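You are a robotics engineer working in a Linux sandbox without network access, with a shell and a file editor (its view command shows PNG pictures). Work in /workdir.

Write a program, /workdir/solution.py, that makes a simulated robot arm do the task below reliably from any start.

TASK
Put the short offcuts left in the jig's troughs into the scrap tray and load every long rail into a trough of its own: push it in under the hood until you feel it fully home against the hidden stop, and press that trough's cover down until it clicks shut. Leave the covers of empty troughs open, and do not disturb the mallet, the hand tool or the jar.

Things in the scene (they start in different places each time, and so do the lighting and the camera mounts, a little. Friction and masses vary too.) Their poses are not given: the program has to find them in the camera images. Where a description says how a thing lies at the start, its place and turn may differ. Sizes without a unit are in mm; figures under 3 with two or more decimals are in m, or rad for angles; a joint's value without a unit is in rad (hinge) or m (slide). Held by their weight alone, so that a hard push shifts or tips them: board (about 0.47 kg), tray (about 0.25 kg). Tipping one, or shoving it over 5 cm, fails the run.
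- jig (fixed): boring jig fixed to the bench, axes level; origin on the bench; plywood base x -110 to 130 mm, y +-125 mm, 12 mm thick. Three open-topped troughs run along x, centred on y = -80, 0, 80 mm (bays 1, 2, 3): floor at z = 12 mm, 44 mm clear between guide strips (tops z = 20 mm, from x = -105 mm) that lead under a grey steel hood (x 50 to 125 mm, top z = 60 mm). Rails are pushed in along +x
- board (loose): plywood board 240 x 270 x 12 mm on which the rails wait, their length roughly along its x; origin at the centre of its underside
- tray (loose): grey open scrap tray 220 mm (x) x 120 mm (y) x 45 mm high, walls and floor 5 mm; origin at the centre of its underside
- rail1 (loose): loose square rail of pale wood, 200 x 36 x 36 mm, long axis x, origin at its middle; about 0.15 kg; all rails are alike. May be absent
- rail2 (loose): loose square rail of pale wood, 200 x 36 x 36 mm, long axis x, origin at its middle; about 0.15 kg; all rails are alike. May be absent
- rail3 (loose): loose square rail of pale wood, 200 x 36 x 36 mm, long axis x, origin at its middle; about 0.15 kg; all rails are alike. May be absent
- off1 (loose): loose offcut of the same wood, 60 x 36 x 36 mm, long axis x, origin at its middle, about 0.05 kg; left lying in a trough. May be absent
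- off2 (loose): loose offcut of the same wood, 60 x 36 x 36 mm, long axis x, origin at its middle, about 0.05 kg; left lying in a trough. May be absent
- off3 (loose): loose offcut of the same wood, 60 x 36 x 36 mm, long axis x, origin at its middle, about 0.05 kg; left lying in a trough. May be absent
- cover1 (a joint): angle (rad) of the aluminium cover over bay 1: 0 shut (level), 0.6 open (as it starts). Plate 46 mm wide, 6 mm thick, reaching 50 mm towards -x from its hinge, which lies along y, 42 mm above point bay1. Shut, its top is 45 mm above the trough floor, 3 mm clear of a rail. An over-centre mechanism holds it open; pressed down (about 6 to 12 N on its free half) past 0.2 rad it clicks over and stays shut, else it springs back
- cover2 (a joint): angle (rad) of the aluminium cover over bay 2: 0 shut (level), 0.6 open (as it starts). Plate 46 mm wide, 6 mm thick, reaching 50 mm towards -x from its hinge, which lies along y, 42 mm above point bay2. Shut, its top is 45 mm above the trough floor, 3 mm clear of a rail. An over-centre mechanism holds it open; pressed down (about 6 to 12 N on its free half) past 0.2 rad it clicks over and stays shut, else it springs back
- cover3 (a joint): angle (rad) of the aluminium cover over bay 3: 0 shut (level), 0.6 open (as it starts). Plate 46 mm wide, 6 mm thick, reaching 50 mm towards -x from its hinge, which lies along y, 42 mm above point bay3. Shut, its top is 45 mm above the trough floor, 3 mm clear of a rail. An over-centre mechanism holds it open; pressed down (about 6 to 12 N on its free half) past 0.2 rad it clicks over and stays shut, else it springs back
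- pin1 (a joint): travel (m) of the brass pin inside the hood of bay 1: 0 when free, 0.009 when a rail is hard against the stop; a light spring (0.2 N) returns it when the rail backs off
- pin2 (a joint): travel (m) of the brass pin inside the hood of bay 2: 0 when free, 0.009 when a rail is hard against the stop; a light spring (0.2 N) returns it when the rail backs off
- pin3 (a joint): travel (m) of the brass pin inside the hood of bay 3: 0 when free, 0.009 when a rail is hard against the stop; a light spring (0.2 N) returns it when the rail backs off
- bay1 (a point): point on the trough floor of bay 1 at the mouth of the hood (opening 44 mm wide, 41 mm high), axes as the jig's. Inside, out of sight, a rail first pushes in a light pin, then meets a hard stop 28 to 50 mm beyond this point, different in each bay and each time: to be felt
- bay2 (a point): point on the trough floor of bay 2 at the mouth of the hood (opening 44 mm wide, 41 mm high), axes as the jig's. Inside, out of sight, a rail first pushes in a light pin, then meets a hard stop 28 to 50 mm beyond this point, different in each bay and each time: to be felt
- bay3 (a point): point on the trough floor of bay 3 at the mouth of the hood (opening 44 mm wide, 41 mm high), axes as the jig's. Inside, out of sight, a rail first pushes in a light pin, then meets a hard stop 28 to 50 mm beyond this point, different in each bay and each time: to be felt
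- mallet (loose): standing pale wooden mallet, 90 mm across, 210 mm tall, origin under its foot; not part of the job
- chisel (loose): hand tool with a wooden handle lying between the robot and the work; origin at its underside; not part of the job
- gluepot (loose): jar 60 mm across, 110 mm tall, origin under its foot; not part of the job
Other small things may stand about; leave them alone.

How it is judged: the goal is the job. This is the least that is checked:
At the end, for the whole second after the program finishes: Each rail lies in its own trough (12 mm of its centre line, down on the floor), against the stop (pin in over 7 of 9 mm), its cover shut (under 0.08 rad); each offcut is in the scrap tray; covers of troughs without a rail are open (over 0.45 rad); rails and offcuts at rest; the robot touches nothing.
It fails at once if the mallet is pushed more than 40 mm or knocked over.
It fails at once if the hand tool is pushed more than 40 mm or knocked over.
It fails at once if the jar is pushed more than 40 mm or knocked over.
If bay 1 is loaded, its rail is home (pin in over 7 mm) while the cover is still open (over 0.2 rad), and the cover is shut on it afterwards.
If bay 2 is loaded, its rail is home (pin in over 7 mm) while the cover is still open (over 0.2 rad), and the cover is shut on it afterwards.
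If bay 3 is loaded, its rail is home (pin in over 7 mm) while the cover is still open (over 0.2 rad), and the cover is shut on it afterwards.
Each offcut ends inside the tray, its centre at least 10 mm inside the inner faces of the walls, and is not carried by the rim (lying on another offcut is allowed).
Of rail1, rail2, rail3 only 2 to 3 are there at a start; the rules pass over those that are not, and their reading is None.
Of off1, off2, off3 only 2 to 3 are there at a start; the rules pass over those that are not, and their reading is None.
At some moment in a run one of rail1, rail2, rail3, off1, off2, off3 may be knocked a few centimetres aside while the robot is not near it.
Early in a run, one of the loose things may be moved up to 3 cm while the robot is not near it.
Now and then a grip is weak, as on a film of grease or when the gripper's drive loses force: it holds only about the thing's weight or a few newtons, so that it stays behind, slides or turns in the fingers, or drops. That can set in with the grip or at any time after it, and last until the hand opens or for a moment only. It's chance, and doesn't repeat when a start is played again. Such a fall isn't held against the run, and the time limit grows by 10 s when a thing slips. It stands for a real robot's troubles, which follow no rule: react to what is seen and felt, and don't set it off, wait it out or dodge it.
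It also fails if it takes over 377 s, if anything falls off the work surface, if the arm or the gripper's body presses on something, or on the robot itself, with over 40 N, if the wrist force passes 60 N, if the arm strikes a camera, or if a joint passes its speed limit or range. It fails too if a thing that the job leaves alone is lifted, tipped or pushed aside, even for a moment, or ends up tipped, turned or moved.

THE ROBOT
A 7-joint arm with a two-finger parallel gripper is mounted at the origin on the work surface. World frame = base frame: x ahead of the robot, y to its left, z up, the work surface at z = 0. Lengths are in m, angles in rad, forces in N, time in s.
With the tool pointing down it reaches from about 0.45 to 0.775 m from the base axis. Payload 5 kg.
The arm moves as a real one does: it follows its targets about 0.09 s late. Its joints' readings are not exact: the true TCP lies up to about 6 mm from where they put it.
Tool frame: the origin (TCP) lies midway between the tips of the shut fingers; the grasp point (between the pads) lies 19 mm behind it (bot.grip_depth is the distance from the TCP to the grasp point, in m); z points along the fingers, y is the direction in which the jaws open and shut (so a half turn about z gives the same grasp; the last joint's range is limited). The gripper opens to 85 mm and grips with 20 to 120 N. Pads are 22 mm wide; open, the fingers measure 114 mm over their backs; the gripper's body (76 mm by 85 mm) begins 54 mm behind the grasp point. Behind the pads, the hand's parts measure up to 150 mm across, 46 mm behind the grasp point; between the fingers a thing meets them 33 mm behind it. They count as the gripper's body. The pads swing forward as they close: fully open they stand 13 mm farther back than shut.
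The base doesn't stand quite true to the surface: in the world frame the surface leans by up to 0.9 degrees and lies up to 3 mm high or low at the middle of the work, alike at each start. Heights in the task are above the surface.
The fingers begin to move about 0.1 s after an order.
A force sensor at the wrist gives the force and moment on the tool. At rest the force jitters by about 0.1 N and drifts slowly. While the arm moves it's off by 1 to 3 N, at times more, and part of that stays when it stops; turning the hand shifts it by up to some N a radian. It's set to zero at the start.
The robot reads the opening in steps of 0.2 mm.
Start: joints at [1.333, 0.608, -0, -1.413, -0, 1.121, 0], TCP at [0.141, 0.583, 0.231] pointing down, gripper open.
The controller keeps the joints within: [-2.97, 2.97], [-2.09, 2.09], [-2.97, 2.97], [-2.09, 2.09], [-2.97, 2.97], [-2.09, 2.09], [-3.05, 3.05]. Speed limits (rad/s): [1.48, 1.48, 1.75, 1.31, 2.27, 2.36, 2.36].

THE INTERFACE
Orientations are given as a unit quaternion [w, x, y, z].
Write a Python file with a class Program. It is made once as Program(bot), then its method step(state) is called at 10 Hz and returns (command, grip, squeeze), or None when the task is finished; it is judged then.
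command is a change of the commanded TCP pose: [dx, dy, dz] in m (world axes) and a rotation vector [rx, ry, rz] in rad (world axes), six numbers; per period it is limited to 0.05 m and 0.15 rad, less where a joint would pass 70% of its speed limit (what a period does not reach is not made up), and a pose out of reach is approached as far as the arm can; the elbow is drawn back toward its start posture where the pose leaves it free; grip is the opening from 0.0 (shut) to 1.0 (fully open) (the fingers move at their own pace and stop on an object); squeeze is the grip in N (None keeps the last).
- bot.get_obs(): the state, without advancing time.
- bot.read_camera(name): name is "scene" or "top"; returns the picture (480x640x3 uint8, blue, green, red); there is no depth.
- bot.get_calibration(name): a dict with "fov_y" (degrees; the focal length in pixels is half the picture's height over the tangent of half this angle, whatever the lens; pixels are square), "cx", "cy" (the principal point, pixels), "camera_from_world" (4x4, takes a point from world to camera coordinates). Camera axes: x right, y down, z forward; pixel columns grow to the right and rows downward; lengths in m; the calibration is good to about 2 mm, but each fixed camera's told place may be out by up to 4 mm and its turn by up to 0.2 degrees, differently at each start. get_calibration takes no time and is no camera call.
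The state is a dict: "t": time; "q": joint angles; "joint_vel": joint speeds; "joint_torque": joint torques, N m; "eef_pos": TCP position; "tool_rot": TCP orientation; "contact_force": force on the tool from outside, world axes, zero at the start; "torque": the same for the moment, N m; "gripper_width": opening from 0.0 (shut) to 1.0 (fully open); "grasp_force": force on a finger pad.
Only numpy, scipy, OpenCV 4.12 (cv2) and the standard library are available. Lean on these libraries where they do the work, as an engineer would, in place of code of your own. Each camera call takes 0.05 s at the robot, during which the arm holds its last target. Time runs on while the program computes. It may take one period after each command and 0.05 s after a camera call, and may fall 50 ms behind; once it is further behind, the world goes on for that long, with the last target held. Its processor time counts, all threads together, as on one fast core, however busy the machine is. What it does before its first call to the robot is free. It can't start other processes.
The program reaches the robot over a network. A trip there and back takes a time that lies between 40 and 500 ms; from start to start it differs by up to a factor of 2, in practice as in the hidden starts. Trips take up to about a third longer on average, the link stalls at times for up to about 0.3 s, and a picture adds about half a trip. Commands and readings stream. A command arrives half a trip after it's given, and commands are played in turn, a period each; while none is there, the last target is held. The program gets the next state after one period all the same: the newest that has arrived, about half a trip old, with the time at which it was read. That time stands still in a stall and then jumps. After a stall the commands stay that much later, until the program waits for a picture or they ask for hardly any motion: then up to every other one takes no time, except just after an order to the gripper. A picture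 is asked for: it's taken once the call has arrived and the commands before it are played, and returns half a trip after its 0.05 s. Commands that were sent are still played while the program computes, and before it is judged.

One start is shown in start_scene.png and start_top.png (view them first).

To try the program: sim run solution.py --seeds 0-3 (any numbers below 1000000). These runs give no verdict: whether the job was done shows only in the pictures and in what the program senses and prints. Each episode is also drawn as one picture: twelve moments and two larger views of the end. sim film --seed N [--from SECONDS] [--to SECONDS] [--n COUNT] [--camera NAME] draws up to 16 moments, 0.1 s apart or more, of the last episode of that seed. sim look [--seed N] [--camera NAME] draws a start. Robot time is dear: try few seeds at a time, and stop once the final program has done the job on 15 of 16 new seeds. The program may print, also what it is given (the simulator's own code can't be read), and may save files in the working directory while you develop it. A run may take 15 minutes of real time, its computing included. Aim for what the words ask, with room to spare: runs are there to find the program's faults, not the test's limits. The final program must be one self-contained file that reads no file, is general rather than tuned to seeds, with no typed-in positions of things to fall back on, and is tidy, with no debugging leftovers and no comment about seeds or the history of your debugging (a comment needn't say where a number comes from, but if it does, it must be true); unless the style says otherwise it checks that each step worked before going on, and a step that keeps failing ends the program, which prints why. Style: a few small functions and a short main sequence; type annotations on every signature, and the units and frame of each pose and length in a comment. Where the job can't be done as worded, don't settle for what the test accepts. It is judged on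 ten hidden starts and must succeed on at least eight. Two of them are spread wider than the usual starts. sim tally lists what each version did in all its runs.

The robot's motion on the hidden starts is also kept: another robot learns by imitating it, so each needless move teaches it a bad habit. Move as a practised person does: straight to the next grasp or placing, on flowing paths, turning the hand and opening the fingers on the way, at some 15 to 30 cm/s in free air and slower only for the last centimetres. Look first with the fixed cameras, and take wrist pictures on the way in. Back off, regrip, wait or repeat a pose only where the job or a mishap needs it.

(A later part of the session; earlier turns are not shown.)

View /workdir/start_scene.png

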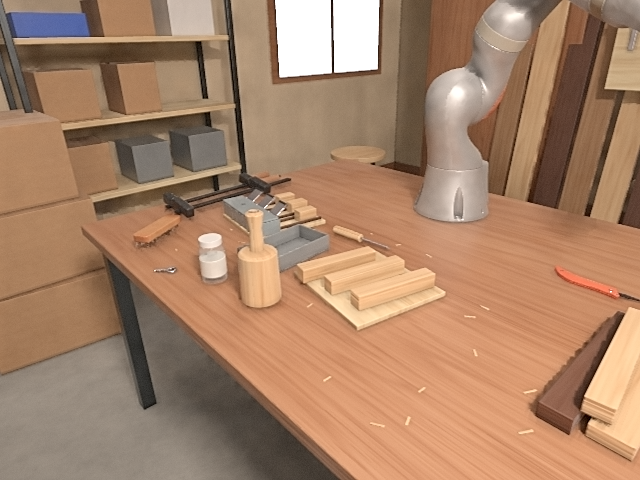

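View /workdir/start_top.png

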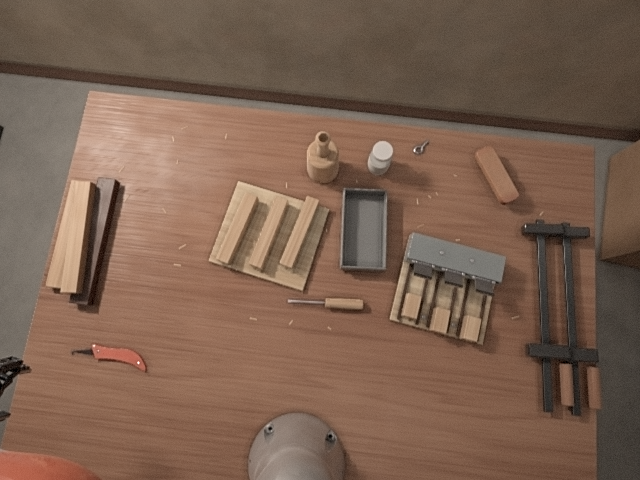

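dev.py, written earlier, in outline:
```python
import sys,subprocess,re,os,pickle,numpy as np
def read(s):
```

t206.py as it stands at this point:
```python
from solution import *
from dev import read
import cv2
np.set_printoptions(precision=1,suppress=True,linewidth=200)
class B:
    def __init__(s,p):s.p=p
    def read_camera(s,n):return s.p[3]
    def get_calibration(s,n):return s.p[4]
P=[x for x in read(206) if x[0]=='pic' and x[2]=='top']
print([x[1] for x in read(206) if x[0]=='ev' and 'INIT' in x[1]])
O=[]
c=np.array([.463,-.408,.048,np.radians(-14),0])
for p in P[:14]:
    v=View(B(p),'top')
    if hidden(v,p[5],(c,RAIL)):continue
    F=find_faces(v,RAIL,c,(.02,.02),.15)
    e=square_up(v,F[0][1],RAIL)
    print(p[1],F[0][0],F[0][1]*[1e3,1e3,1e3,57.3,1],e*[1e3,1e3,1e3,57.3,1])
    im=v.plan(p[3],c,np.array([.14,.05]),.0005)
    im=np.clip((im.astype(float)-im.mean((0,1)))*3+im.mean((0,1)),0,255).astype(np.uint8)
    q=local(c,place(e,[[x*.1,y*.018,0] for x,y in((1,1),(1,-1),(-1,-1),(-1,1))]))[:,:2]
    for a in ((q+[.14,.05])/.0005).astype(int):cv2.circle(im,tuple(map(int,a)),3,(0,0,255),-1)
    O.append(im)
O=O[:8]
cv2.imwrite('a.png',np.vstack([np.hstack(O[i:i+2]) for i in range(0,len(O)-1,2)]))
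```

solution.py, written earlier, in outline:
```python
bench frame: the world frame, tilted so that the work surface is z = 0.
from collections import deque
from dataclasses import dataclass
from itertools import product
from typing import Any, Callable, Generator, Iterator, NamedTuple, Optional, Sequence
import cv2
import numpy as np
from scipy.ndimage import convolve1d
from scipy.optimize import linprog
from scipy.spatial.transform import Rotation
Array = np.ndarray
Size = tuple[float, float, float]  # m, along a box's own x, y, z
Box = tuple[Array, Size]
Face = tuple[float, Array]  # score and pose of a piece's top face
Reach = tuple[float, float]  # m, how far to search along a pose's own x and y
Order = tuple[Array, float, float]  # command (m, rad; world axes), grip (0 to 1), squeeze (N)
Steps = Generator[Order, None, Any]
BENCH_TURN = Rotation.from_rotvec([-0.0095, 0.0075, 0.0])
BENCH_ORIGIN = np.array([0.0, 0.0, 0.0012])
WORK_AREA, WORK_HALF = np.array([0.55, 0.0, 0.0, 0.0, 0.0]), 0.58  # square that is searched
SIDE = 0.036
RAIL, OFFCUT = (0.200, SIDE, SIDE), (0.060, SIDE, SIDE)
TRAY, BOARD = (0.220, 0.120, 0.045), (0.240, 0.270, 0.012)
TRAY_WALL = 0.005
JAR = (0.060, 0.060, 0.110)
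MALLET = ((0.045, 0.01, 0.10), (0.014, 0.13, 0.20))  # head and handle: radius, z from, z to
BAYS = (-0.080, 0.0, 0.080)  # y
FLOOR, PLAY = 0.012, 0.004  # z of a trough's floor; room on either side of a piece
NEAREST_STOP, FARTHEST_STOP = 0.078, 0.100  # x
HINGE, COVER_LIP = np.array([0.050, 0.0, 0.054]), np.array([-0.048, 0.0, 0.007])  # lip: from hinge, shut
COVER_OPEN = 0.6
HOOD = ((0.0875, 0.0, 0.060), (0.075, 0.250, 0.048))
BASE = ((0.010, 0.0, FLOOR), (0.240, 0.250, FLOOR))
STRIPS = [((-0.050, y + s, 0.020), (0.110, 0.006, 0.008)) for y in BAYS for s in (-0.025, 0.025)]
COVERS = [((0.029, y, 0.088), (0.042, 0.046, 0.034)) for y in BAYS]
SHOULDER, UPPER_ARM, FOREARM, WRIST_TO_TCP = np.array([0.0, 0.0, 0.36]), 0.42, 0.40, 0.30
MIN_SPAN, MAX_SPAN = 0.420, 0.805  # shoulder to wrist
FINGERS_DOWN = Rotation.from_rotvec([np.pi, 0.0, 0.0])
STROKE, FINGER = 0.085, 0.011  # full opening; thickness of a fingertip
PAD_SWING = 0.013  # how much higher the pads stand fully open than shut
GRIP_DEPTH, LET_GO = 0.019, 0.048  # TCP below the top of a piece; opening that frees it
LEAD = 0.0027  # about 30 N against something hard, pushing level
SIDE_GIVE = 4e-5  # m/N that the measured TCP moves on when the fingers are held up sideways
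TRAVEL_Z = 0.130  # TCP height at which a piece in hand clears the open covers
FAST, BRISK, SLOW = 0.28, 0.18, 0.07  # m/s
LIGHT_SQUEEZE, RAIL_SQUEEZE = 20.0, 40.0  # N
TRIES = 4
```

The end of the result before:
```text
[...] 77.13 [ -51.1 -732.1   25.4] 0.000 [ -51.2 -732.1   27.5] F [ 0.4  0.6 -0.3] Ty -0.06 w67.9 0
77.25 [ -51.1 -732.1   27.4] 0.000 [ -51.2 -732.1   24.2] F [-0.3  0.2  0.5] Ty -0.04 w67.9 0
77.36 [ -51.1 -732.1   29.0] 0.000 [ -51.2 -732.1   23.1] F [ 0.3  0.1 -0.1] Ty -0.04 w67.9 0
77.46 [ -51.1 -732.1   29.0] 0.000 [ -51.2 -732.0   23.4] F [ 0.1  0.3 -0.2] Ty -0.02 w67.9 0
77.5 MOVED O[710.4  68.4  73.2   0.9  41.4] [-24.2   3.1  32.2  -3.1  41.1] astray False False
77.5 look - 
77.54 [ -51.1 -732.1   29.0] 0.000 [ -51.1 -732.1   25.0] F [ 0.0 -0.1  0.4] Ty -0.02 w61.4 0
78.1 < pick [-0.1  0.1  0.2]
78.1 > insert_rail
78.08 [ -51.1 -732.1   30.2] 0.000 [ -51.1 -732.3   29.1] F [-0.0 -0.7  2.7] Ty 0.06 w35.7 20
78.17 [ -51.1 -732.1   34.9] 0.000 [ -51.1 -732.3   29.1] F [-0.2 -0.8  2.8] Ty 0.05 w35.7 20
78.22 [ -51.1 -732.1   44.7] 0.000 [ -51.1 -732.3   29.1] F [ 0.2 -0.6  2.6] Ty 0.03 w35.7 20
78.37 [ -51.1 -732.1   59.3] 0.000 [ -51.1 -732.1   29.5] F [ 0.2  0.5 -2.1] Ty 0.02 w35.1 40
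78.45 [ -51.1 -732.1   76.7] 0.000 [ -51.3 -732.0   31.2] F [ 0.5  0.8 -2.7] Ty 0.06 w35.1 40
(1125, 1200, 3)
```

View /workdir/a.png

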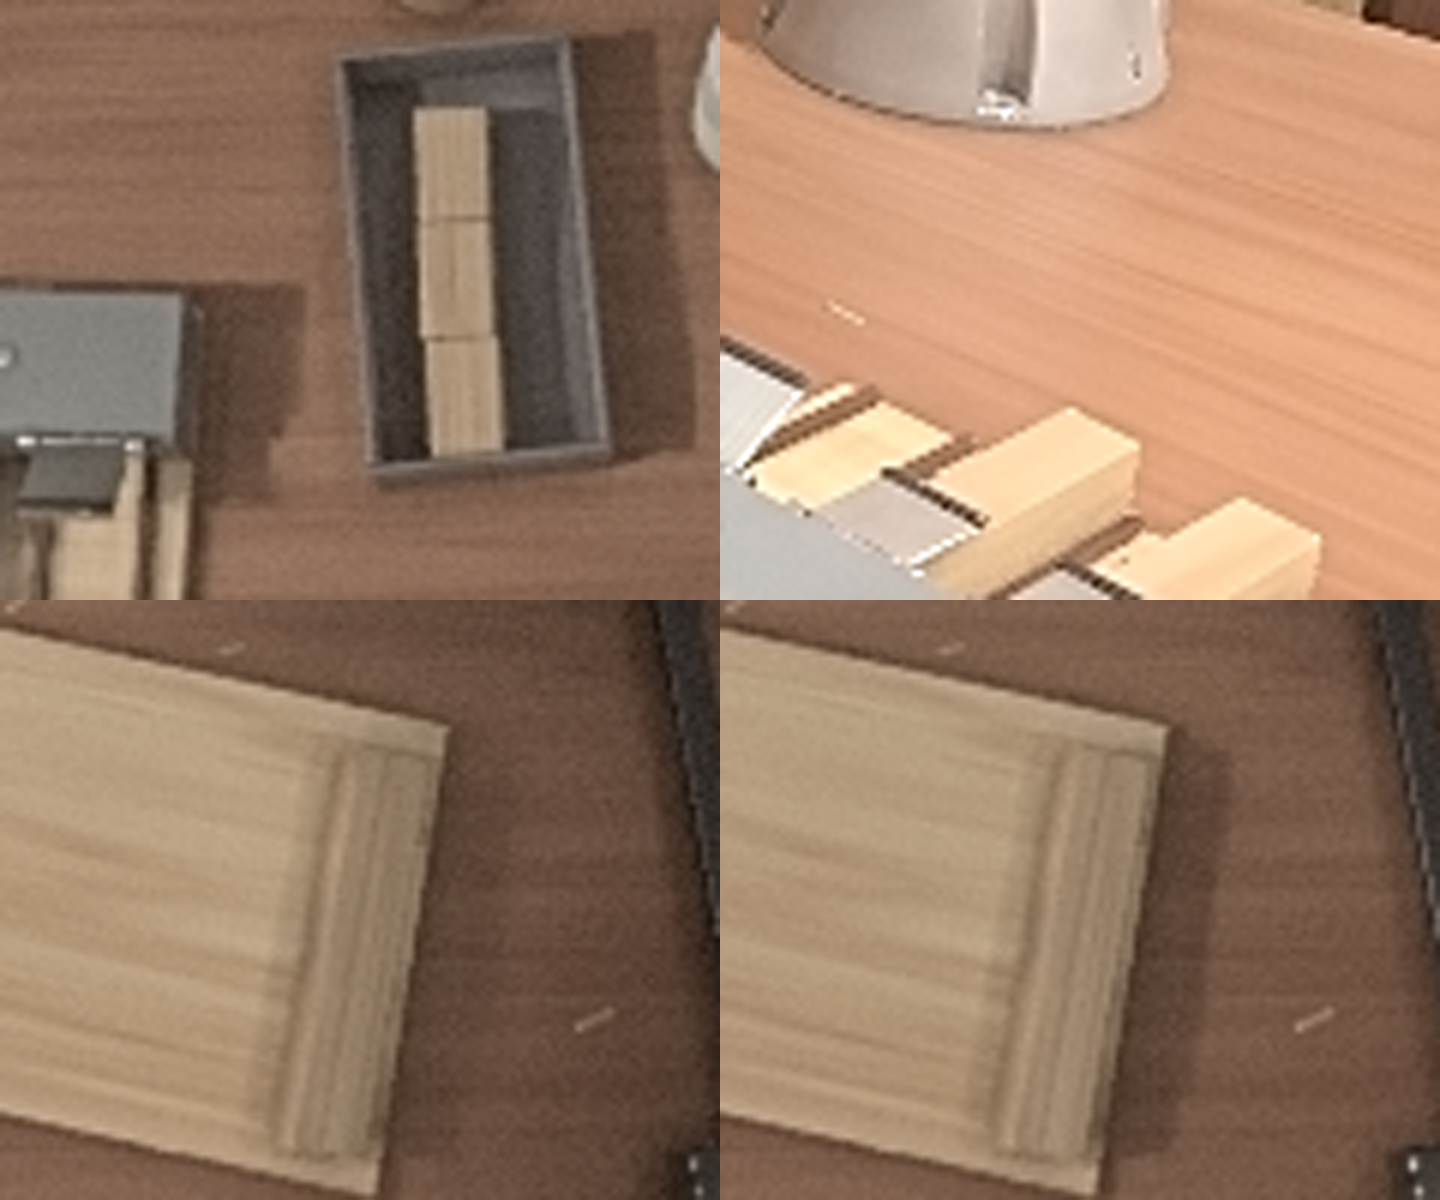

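```bash
cd /workdir && cat > t206.py <<'E'
from solution import *
from dev import read
import cv2,copy
cv2.setNumThreads(1)
np.set_printoptions(precision=1,suppress=True,linewidth=200)
rng=np.random.default_rng(0)
class B:
    def __init__(s,p,q=None,n=0):s.p={'top':p,'scene':q};s.n=n
    def read_camera(s,n):return np.clip(s.p[n][3]+rng.normal(0,s.n,(480,640,3)),0,255)
    def get_calibration(s,n):return s.p[n][4]
if __name__=='__main__':
  A=[x for x in read(206) if x[0]=='pic'];P=[x for x in A if x[2]=='top']
  c=np.array([.459,-.400,.048,np.radians(-14.2),0])
  f=lambda q:np.r_[local(c,q)[:2]*1e3,(q-c)[3]*57.3]
  for k in range(6):
    S=Scene(B(A[0],A[1],1.5*(k<5)));r=S.todo[2];print(f(r.pose),r.score)
  S.todo=[r]
  for p in P[6:]:
    o=[]
    if hidden(View(B(p),'top'),p[5],(c,RAIL)):continue
    for st in (c,shifted(c,(7e-3,-8e-3,0)),shifted(c,(0,0,0),.055)):
      for k in range(2):
        r.pose=st.copy();ok=S.track(View(B(p,n=1.5*k),'top'),r,p[5]);o.append(str(f(r.pose)) if ok else 'lost')
    print(p[1],*o)
E
python3 t206.py
cat > tcor.py <<'E'
from t206 import *
import glob,re,sys
from multiprocessing import Pool
def looks(v,pose,size):
    o=[]
    for s in (-1,1):
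        a=v.plan(v.colour,shifted(pose,(s*(size[0]/2-.003),0,0)),np.array([.014,.024]),.002)[...,0].copy()
        o.append(cv2.Sobel(cv2.GaussianBlur(a,(0,0),.8),-1,1,0)[1:-1,1:-1])
        o.append(a-cv2.GaussianBlur(a,(0,0),3))
    return o
def run(s):
    L=read(s);A=[x for x in L if x[0]=='pic'];P=[x for x in A if x[2]=='top'];out=[]
    S=Scene(B(P[0],[x for x in A if x[2]=='scene'][0]));v0=View(B(P[0]),'top');V=[View(B(p),'top') for p in P]
    for r in S.todo:
        ref=looks(v0,r.pose,r.size);o=[]
        for p,v in zip(P[1:],V[1:]):
            if hidden(v,p[5],(r.pose,r.size)):continue
            c=[cv2.matchTemplate(a,b,cv2.TM_CCOEFF_NORMED).item() for a,b in zip(ref,looks(v,r.pose,r.size))]
            o.append(f'{min(c[0::2])*100:.0f}/{min(c[1::2])*100:.0f}')
        fake=[]
        for d in ((.02,0),(-.02,0),(.04,0),(-.04,0),(0,.008),(0,-.008),(0,.02),(0,-.02)):
            c=[cv2.matchTemplate(a,b,cv2.TM_CCOEFF_NORMED).item() for a,b in zip(ref,looks(v0,shifted(r.pose,(*d,0)),r.size))]
            fake.append((min(c[0::2]),min(c[1::2])))
        fake=np.array(fake)*100
        out.append(f"{s} {'R' if r.size==RAIL else 'O'} len{fake[:4].max(0).round()} lat{fake[4:].max(0).round()} "+' '.join(o))
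    return out
for o in Pool(4).map(run,[206,10,13,15,19,100,101,102,103,104,105,106,107]):print('\n'.join(o))
E
python3 tcor.py
```

```text
[ 6.7 -0.6  0.1] 0.33546305
[-0.7 -0.3 -0.2] 0.36103246
[ 6.5 -0.4 -0.1] 0.32884616
[-0.8 -0.4 -0.3] 0.34622067
[ 3.2 -0.1 -0.4] 0.37370494
[-0.8 -0.3  0. ] 0.3762928
20.0917 [6.  0.  0.6] [0. 0. 0.] [6.1 0.1 0.9] [6.2 0.2 0.5] [6.  0.  0.6] [6.4 0.1 0.5]
40.625 [0. 0. 0.] [0. 0. 0.] [-0.7 -0.4  2.6] [-0.8 -0.2  2.6] [0.  0.  3.2] [0.  0.  3.2]
44.425 [0. 0. 0.] [ 7.  -0.6 -0.6] [-0.9 -0.1 -0.1] [-0.5  0.  -0.4] [0.  0.  3.2] [0.  0.  3.2]
51.8667 [ 6.4 -0.2 -1.2] [ 6.  -0.3 -1.2] [-0.1  0.1 -0.8] [-0.5  0.  -0.6] [ 6.1 -0.4 -0.9] [ 6.1 -0.4 -1. ]
69.6 [0. 0. 0.] [0. 0. 0.] [ 0.9 -0.   2.6] [ 7. -8.  0.] [0.  0.  3.2] [0.  0.  3.2]
73.0583 [ 6.9 -6.7  0.2] [ 6.9 -6.7  0.2] [-0.1 -6.9  0.6] [ 7. -8.  0.] [ 7.1 -7.1  0.3] [ 7.  -6.7  0.3]
92.3667 lost lost lost lost lost lost
206 R len[21. 31.] lat[79. 48.] 91/78 99/97 95/83 99/98 89/76 99/97 69/36 63/49 65/49 66/52 63/47
206 R len[-10.   4.] lat[63.  7.] 87/56 93/95 42/0 49/3 -48/-23 -49/-25 -47/-19 -44/-15 -51/-22 -46/-23
206 R len[-8. 10.] lat[83. 53.] 91/84 85/77 86/67 97/96 93/89 96/94 87/76 88/79 96/94 81/57
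206 O len[ 1. 20.] lat[58.  3.] 75/75 97/95 97/95 98/97 97/96 97/95 97/95 97/95 -18/31 1/41
206 O len[19. 48.] lat[71. 12.] -13/41 12/43 10/42 8/42 8/42 -13/30 -7/29 -8/29 21/29 7/29 -2/31 2/29 21/29
206 O len[-14.  29.] lat[56. -3.] 94/96 97/98 97/98 97/98 97/98 -5/33 -20/33 -20/33 -11/34 -18/22 -1/19 7/16
10 R len[16. 15.] lat[72. 34.] 99/95 91/94 88/89 99/97 99/94 50/53 99/96 97/95 95/95 39/26 37/24
10 R len[21. 64.] lat[47.  6.] 97/87 91/96 85/95 98/95 97/92 24/38 98/93 5/2 3/5 1/1 6/10
10 R len[20. 30.] lat[67. -1.] 89/85 89/92 71/45 -5/10 -7/11 -3/11 1/11 -20/10 -3/4 4/7 -12/8
10 O len[ 4. 10.] lat[60.  1.] 83/77 99/100 99/100 100/100 81/87 66/85 73/72 99/93 -24/-4 -25/18
10 O len[-6.  4.] lat[47. 14.] 69/62 98/84 99/84 99/84 99/83 57/76 16/8 31/21 46/19 -13/28 -8/34 -8/32
10 O len[ 8. 38.] lat[45.  8.] -34/27 -28/26 -36/26 -34/25 -14/38 11/36 6/36 2/36 -1/34
13 R len[11. 12.] lat[52.  7.] 99/99 99/99 99/99 99/99 99/99 99/99 2/18
13 R len[7. 4.] lat[63. 44.] 99/99 97/97 13/27 13/25 12/26 13/22
13 O len[-3. 60.] lat[64.  7.] 96/98 98/97 85/83 7/62 -8/64
13 O len[-3. 54.] lat[60. 32.] 23/43 24/52 -4/54 -21/70 20/54 30/65
15 R len[7. 1.] lat[85. 68.] 99/98 99/98 98/97 99/97
15 R len[-2.  5.] lat[82. 42.] 99/99 98/97 99/99 95/88 -50/6
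15 R len[6. 6.] lat[74. 40.] 97/95 97/95 -18/14 -17/13 -21/12 -17/15
15 O len[11. 66.] lat[54.  1.] 97/97 97/98 -43/54 -29/47
15 O len[-2. 26.] lat[51.  5.] -30/27 -35/26 -37/18 -6/20
19 R len[-10.   2.] lat[79. 64.] 99/98 97/97 52/44 53/42 47/39
19 R len[ 5. 28.] lat[58. 14.] 93/92 79/75 93/93 54/32 14/-15
19 R len[-2. 21.] lat[87. 50.] 96/95 21/24 95/92 98/97
19 O len[-1. 61.] lat[30. 15.] 71/86 25/71 16/70 15/77
19 O len[-7. 89.] lat[43.  6.] -0/86 1/84 -10/77 -6/74 -14/82 -22/80
100 R len[-10.  12.] lat[80. 24.] 82/85 92/88 80/83 86/83 90/88 86/86 92/90 88/81 16/9
100 R len[ 3. -3.] lat[63. 23.] 72/79 79/70 -11/4 -10/-0 -13/-2 -11/-1 -12/1 -16/-2
100 R len[3. 3.] lat[64. 10.] 83/71 86/79 83/77 84/84 83/84 86/85 84/83 -18/-14 -27/-8
100 O len[-7. 29.] lat[58.  3.] 50/55 97/95 93/76 92/77 28/26 12/26 -37/11
100 O len[15. 40.] lat[68. 14.] 20/24 23/24 -25/27 22/24 -4/25 21/24 14/25 13/26
101 R len[-18.  -5.] lat[54.  8.] 100/99 98/97 100/99 99/97 21/2 18/1
101 R len[20. 12.] lat[70. 29.] 99/99 97/98 42/41 42/40 -10/2
101 O len[-4. 68.] lat[53. 10.] 99/100 91/95 -46/65 -55/42 18/73 26/72
101 O len[-7. 36.] lat[72. 32.] 42/45 45/33 -26/54 2/19 -0/51
102 R len[11. 17.] lat[81. 40.] 99/99 97/95 98/98 77/65 -17/1
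102 R len[21. 26.] lat[77. 51.] 99/99 95/69 24/6 18/33
102 O len[30. 35.] lat[58. -3.] 80/87 99/100 39/19 17/21 13/21 -15/37
102 O len[19. 47.] lat[68.  2.] 24/40 22/40 4/40 -7/40 -31/39
103 R len[-4. -1.] lat[63. 47.] 100/99 98/95 99/97 99/95 11/11 40/26
103 R len[ 3. 28.] lat[38. -4.] 97/99 98/98 98/99 98/99 98/99 70/81
103 R len[-6.  8.] lat[51. 27.] 99/99 -2/-6 29/30 28/28 25/23 25/21 29/23
103 O len[23. 27.] lat[73.  7.] 39/27 33/21 22/30 47/23 4/29 -11/30
103 O len[-0. 63.] lat[67. 27.] 69/88 -27/34 -21/55 -12/39
104 R len[ 9. 29.] lat[60. 12.] 85/89 88/88 11/13 11/11 10/14 1/16 26/26
104 R len[-3. 12.] lat[60. 30.] 86/87 92/95 89/89 87/79 30/28 16/1
104 O len[-6. 46.] lat[55. -9.] 52/84 98/99 99/100 85/89 97/98 99/99 -27/35 -26/34
104 O len[-1. 31.] lat[59.  4.] 67/81 98/93 99/94 89/72 -12/6 -31/1 15/46 17/46
104 O len[ 5. 42.] lat[39.  9.] 7/39 2/38 -1/40 10/41 13/40 -6/40
105 R len[-9. 17.] lat[84. 44.] 89/76 96/82 71/56 -13/-19 75/62 73/55 11/-10
105 R len[12. 16.] lat[63. 25.] 80/68 88/87 69/63 -13/0 -11/-1
105 O len[ 6. 50.] lat[58.  5.] -21/31 -31/28 -26/37 12/37 -8/39 -8/39
105 O len[ 0. 30.] lat[50. -4.] 98/98 99/99 -19/13 27/15 1/38 4/37
105 O len[ 9. 24.] lat[49. 11.] 63/81 95/94 100/100 -31/24 3/28
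106 R len[-7.  4.] lat[80. 54.] 99/99 100/100 -9/-0 -2/3 -13/-6 -10/-1 -7/1 -11/-4 -11/-3
106 R len[ 8. 34.] lat[34.  6.] 100/100 100/100 99/99 1/3 5/-3 5/-0 2/-2 3/-4
106 O len[ 7. 44.] lat[62. 39.] -40/45 -39/44 -12/55 2/54 4/18 2/17 3/17
106 O len[20. 58.] lat[45.  7.] 85/99 95/100 53/78 55/81 -9/68 -12/68 -11/68
106 O len[-14.  58.] lat[34. 13.] 96/98 92/98 88/93 85/93 84/98 14/66 -1/64
107 R len[-24.  12.] lat[79. 23.] 72/91 74/90 70/92 75/90 53/36 45/41 54/31
107 R len[-2.  0.] lat[51.  9.] 55/54 52/46 6/10 10/9 8/8 3/6 11/13 5/8
107 O len[13. 38.] lat[55. 21.] 83/73 97/92 99/93 -17/7 -11/7 14/38 6/38
107 O len[ 3. 43.] lat[46.  7.] -17/40 -12/40 3/39 -7/37 -21/17 3/19
107 O len[27. 21.] lat[68. 20.] 90/91 90/90 90/88 90/90 -23/10
```

```bash
cd /workdir && sim film --seed 206 --from 76.5 --to 76.8 --n 4;sim film --seed 206 --from 76.5 --to 76.8 --n 4 --camera top; python3 -c "
import cv2,numpy as np
im=cv2.imread('pics/film_88_206.png')
b=im[-450:]
p=cv2.imread('pics/part_25_206.png')[450:];q=cv2.imread('pics/part_26_206.png')[450:]
f=lambda a:cv2.resize(a,(840,630),interpolation=cv2.INTER_CUBIC)
cv2.imwrite('a.png',np.vstack([np.hstack([f(b[150:240,800:920]),f(b[215:305,370:490])]),np.hstack([f(p[150:240,800:920]),f(q[215:305,970:1090])])]))"; python3 dev.py rows 206 76.3 76.9
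```

View /workdir/a.png

```text
picture: /workdir/pics/part_25_206.png
picture: /workdir/pics/part_26_206.png
76.37 [ -51.1 -732.1   54.4] 0.000 [ -41.3 -714.9  103.0] F [-0.9 -1.0  1.0] Ty -0.02 w67.9 0
76.46 [ -51.1 -732.1   44.7] 0.000 [ -47.1 -725.3   94.2] F [-1.0 -1.2  0.9] Ty 0.02 w67.9 0
76.58 [ -51.1 -732.1   37.1] 0.000 [ -50.4 -731.1   78.5] F [-0.3 -0.8  0.8] Ty -0.02 w67.9 0
76.67 [ -51.1 -732.1   30.8] 0.000 [ -51.1 -732.1   64.4] F [-0.4 -0.5 -0.4] Ty -0.03 w67.9 0
76.75 [ -51.1 -732.1   26.2] 0.000 [ -51.2 -732.1   55.1] F [-0.0  0.3 -0.6] Ty -0.01 w67.9 0
76.87 [ -51.1 -732.1   23.7] 0.000 [ -51.2 -732.1   43.8] F [-0.1 -0.2  0.1] Ty -0.04 w67.9 0
```

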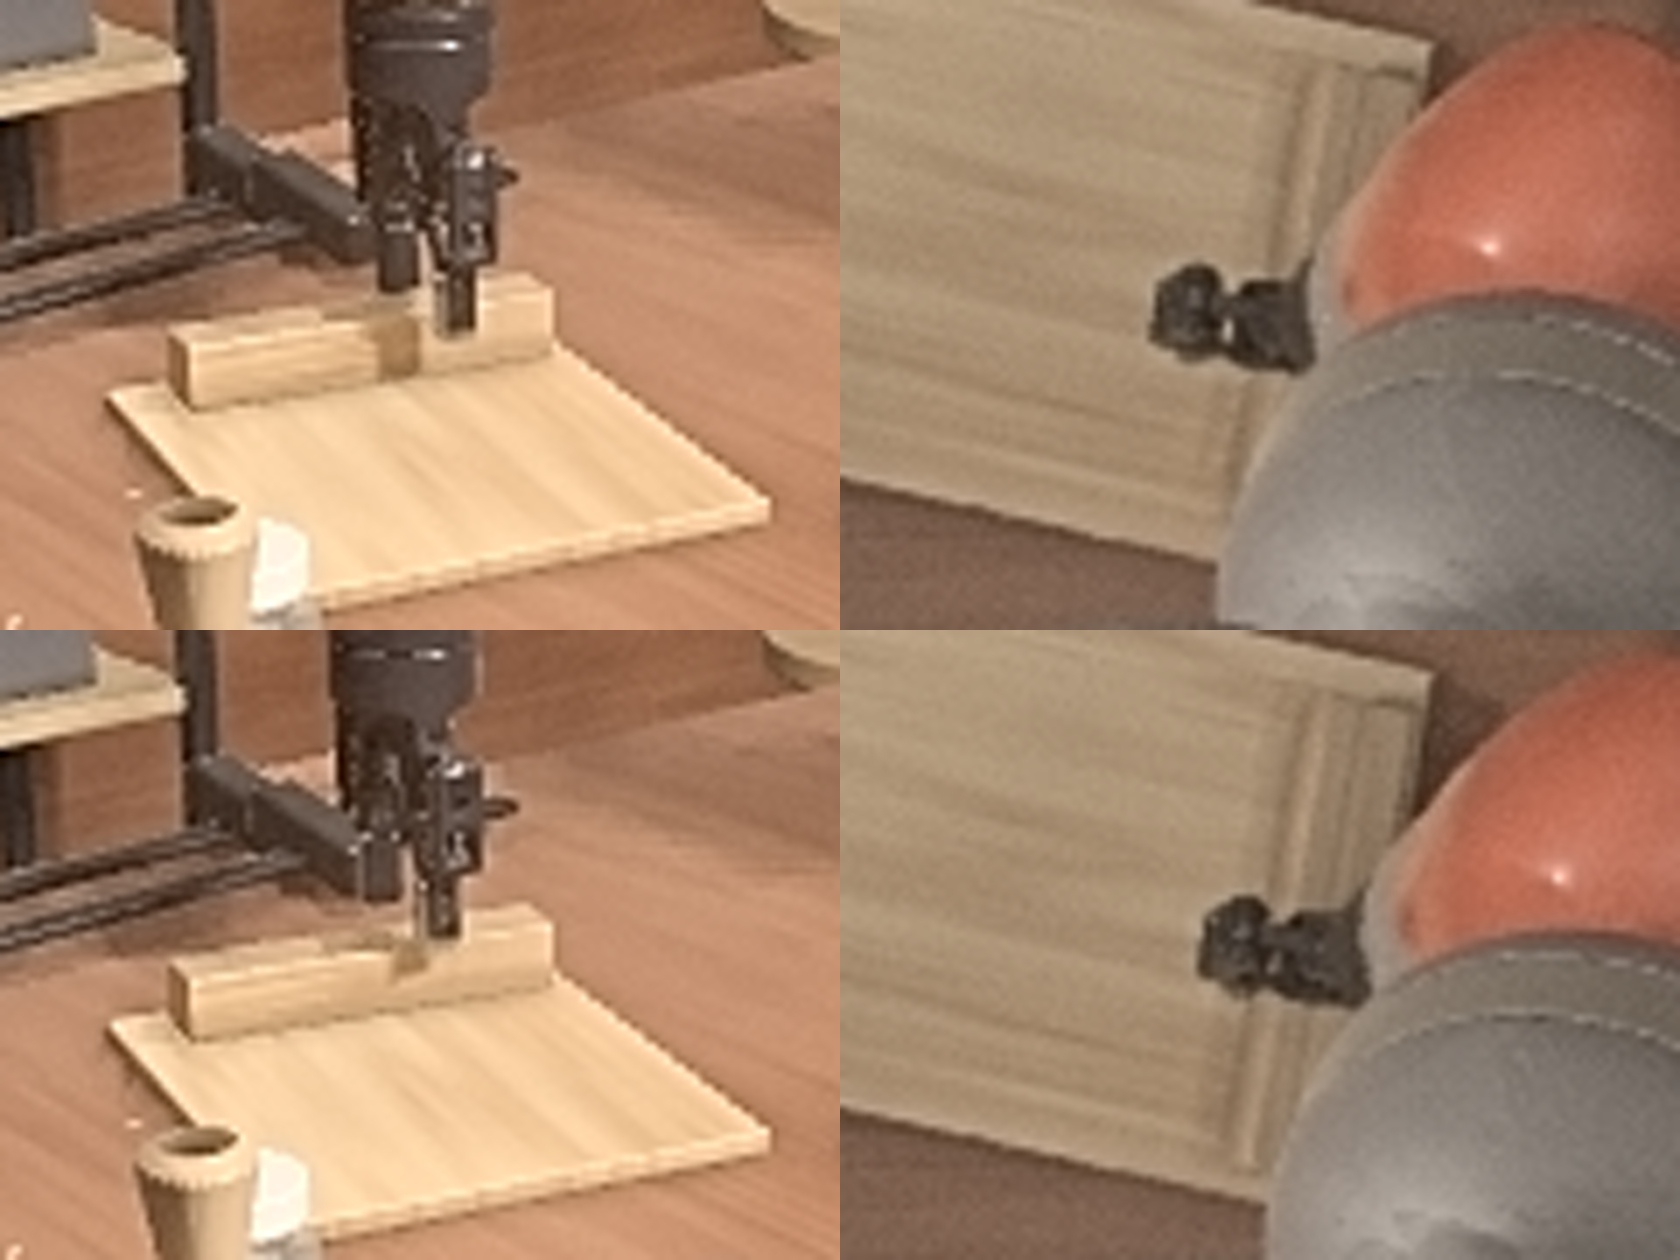

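```bash
cd /workdir && cat > tcor.py <<'E'
from t206 import *
from multiprocessing import Pool
def looks(v,pose,size):
    shade=v.plan(v.colour,pose,np.divide(size[:2],2)+0.006,0.002)[...,0]
    return np.clip(np.gradient(cv2.GaussianBlur(shade,(0,0),1)),-.03,.03)
def cor(a,b):
    k=np.r_[0:10,-10:0]
    return np.corrcoef(a[0].ravel(),b[0].ravel())[0,1],np.corrcoef(a[1][:,k].ravel(),b[1][:,k].ravel())[0,1]
def run(s):
    L=read(s);A=[x for x in L if x[0]=='pic'];P=[x for x in A if x[2]=='top'];out=[]
    S=Scene(B(P[0],[x for x in A if x[2]=='scene'][0]));v0=View(B(P[0]),'top');V=[View(B(p),'top') for p in P]
    for r in S.todo:
        ref=looks(v0,r.pose,r.size);o=[]
        for p,v in zip(P[1:],V[1:]):
            if hidden(v,p[5],(r.pose,r.size)):continue
            o.append('%.0f/%.0f'%tuple(np.array(cor(ref,looks(v,r.pose,r.size)))*100))
        fake=np.array([min(cor(ref,looks(v0,shifted(r.pose,(*d,0)),r.size))) for d in ((.01,0),(-.01,0),(.04,0),(-.04,0),(0,.008),(0,-.008),(0,.02),(0,-.02))])*100
        out.append(f"{s} {'R' if r.size==RAIL else 'O'} len{fake[:4].max():.0f} lat{fake[4:].max():.0f} | "+' '.join(o))
    return out
for o in Pool(4).map(run,[206,10,13,15,19,100,101,102,103,104,105,106,107]):print('\n'.join(o))
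E
python3 tcor.py
```

```text
206 R len43 lat5 | 89/91 98/99 83/93 97/99 82/90 94/99 -18/74 -1/72 1/79 -1/77 3/74
206 R len5 lat-13 | 85/89 98/98 -28/37 -24/49 -0/-34 0/-27 5/-32 0/-35 5/-30 2/-28
206 R len2 lat30 | 76/92 95/92 88/93 98/97 69/90 98/98 95/95 67/88 91/96 23/32
206 O len5 lat29 | 92/86 97/97 97/97 98/97 97/97 97/97 97/97 97/96 54/6 74/10
206 O len17 lat16 | 50/-8 49/24 48/21 48/17 48/18 63/8 61/20 60/19 62/28 61/28 62/21 60/29 61/35
206 O len5 lat35 | 99/98 99/92 99/92 99/93 99/92 28/-15 30/-2 30/-1 30/2 68/5 65/8 67/15
10 R len35 lat43 | 93/99 99/97 82/95 95/99 90/99 92/79 95/99 88/99 88/98 -1/71 -2/74
10 R len55 lat-1 | 90/97 99/97 91/94 96/99 93/98 88/79 95/98 -2/74 -3/75 -2/73 10/76
10 R len30 lat-18 | 93/94 99/96 56/72 -1/1 -3/4 -2/2 8/4 -1/-3 -11/4 -3/8 -4/1
10 O len25 lat47 | 94/88 99/99 99/99 99/99 96/61 95/57 90/46 97/96 19/-30 68/20
10 O len-3 lat27 | 83/83 81/95 81/97 82/97 82/97 89/40 8/21 21/11 10/34 54/11 55/15 54/19
10 O len24 lat11 | 21/-29 21/-13 21/-21 20/-23 71/13 57/28 58/20 57/12 57/14
13 R len33 lat28 | 99/99 99/99 100/99 100/99 100/99 99/97 -15/36
13 R len18 lat37 | 99/99 98/96 21/29 21/28 20/30 19/18
13 O len44 lat-7 | 98/98 96/96 72/92 60/10 73/-35
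13 O len17 lat39 | 56/44 67/46 73/18 83/-15 71/19 61/17
15 R len13 lat-10 | 99/99 99/99 98/98 99/99
15 R len-14 lat11 | 99/99 99/99 99/99 97/97 53/54
15 R len-11 lat10 | 99/98 98/92 13/18 21/35 15/16 16/23
15 O len1 lat14 | 98/95 99/95 63/-23 59/-26
15 O len8 lat14 | -7/-13 -7/-15 34/-22 34/-2
19 R len-19 lat10 | 98/97 98/96 18/39 21/35 11/33
19 R len-6 lat3 | 98/88 91/64 97/88 -7/52 -1/24
19 R len30 lat-18 | 98/99 83/57 98/99 99/100
19 O len21 lat4 | 88/84 74/52 77/52 68/22
19 O len2 lat-3 | 76/10 80/10 80/2 79/5 71/-1 72/-18
100 R len-4 lat8 | 77/89 94/91 80/90 79/84 95/93 80/89 99/97 83/94 -8/12
100 R len9 lat-29 | 75/79 79/85 2/62 7/62 -2/61 4/61 -2/62 10/61
100 R len-1 lat-7 | 78/78 90/88 78/83 86/88 91/93 88/89 93/96 6/72 35/67
100 O len14 lat23 | 77/28 94/96 88/95 78/88 1/37 1/18 47/-24
100 O len-15 lat28 | 7/40 8/41 19/37 9/40 7/38 7/40 57/58 58/56
101 R len7 lat16 | 99/99 99/96 99/99 99/96 2/64 -3/61
101 R len35 lat38 | 99/98 99/98 37/47 38/48 16/17
101 O len55 lat18 | 100/99 97/95 69/-23 48/-47 37/15 41/34
101 O len50 lat28 | 58/46 38/52 64/37 32/-15 57/17
102 R len64 lat38 | 100/99 93/96 98/99 94/95 -29/4
102 R len36 lat-19 | 99/99 52/91 16/61 14/52
102 O len25 lat33 | 86/87 100/100 28/34 11/39 12/39 69/4
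102 O len11 lat25 | 44/27 45/27 73/17 74/5 73/-16
103 R len-3 lat20 | 99/100 98/99 98/99 98/99 9/75 -4/74
103 R len32 lat37 | 100/99 99/99 100/99 100/99 100/99 72/73
103 R len39 lat25 | 99/99 93/20 24/-1 6/-6 -0/-24 7/0 -1/0
103 O len21 lat48 | 47/49 36/51 52/51 38/55 43/34 58/10
103 O len25 lat17 | 90/70 47/-20 63/-7 48/49
104 R len15 lat2 | 98/89 98/95 5/31 5/30 11/24 4/19 -5/28
104 R len15 lat-23 | 97/90 94/94 98/92 95/93 2/32 5/42
104 O len7 lat23 | 93/73 99/99 100/99 92/83 93/98 94/98 51/-4 51/-10
104 O len11 lat49 | 79/33 89/96 89/98 84/85 23/13 24/10 73/23 71/25
104 O len-22 lat15 | 31/14 32/13 68/8 69/16 69/15 69/8
105 R len19 lat24 | 93/88 85/98 7/69 -2/61 3/70 2/68 -4/58
105 R len40 lat-15 | 87/89 94/96 78/83 -19/-18 -6/-7
105 O len22 lat17 | 36/-1 36/-14 75/5 73/28 74/20 75/17
105 O len7 lat23 | 97/97 99/98 31/12 32/31 74/15 74/29
105 O len14 lat-2 | 93/71 100/97 100/99 48/-7 34/17
106 R len10 lat52 | 99/99 99/100 10/62 10/62 10/62 6/62 7/62 7/62 9/63
106 R len14 lat16 | 100/99 100/99 99/98 5/25 -7/24 -0/25 1/26 -0/27
106 O len23 lat45 | 50/51 49/50 78/3 78/14 47/10 46/-7 46/1
106 O len48 lat5 | 99/93 99/98 77/58 78/61 80/50 80/48 80/52
106 O len12 lat-10 | 98/97 99/96 94/92 96/90 96/93 87/55 89/55
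107 R len37 lat22 | 94/79 92/78 94/75 91/79 30/29 26/22 26/31
107 R len1 lat-20 | 80/50 73/65 9/30 6/27 7/27 14/27 11/28 -10/30
107 O len26 lat50 | 91/83 93/95 94/98 -5/-35 -4/-27 67/15 67/11
107 O len-7 lat32 | 24/-2 24/-2 43/20 43/8 31/3 31/29
107 O len18 lat23 | 97/94 96/93 93/90 95/93 -15/-28
```

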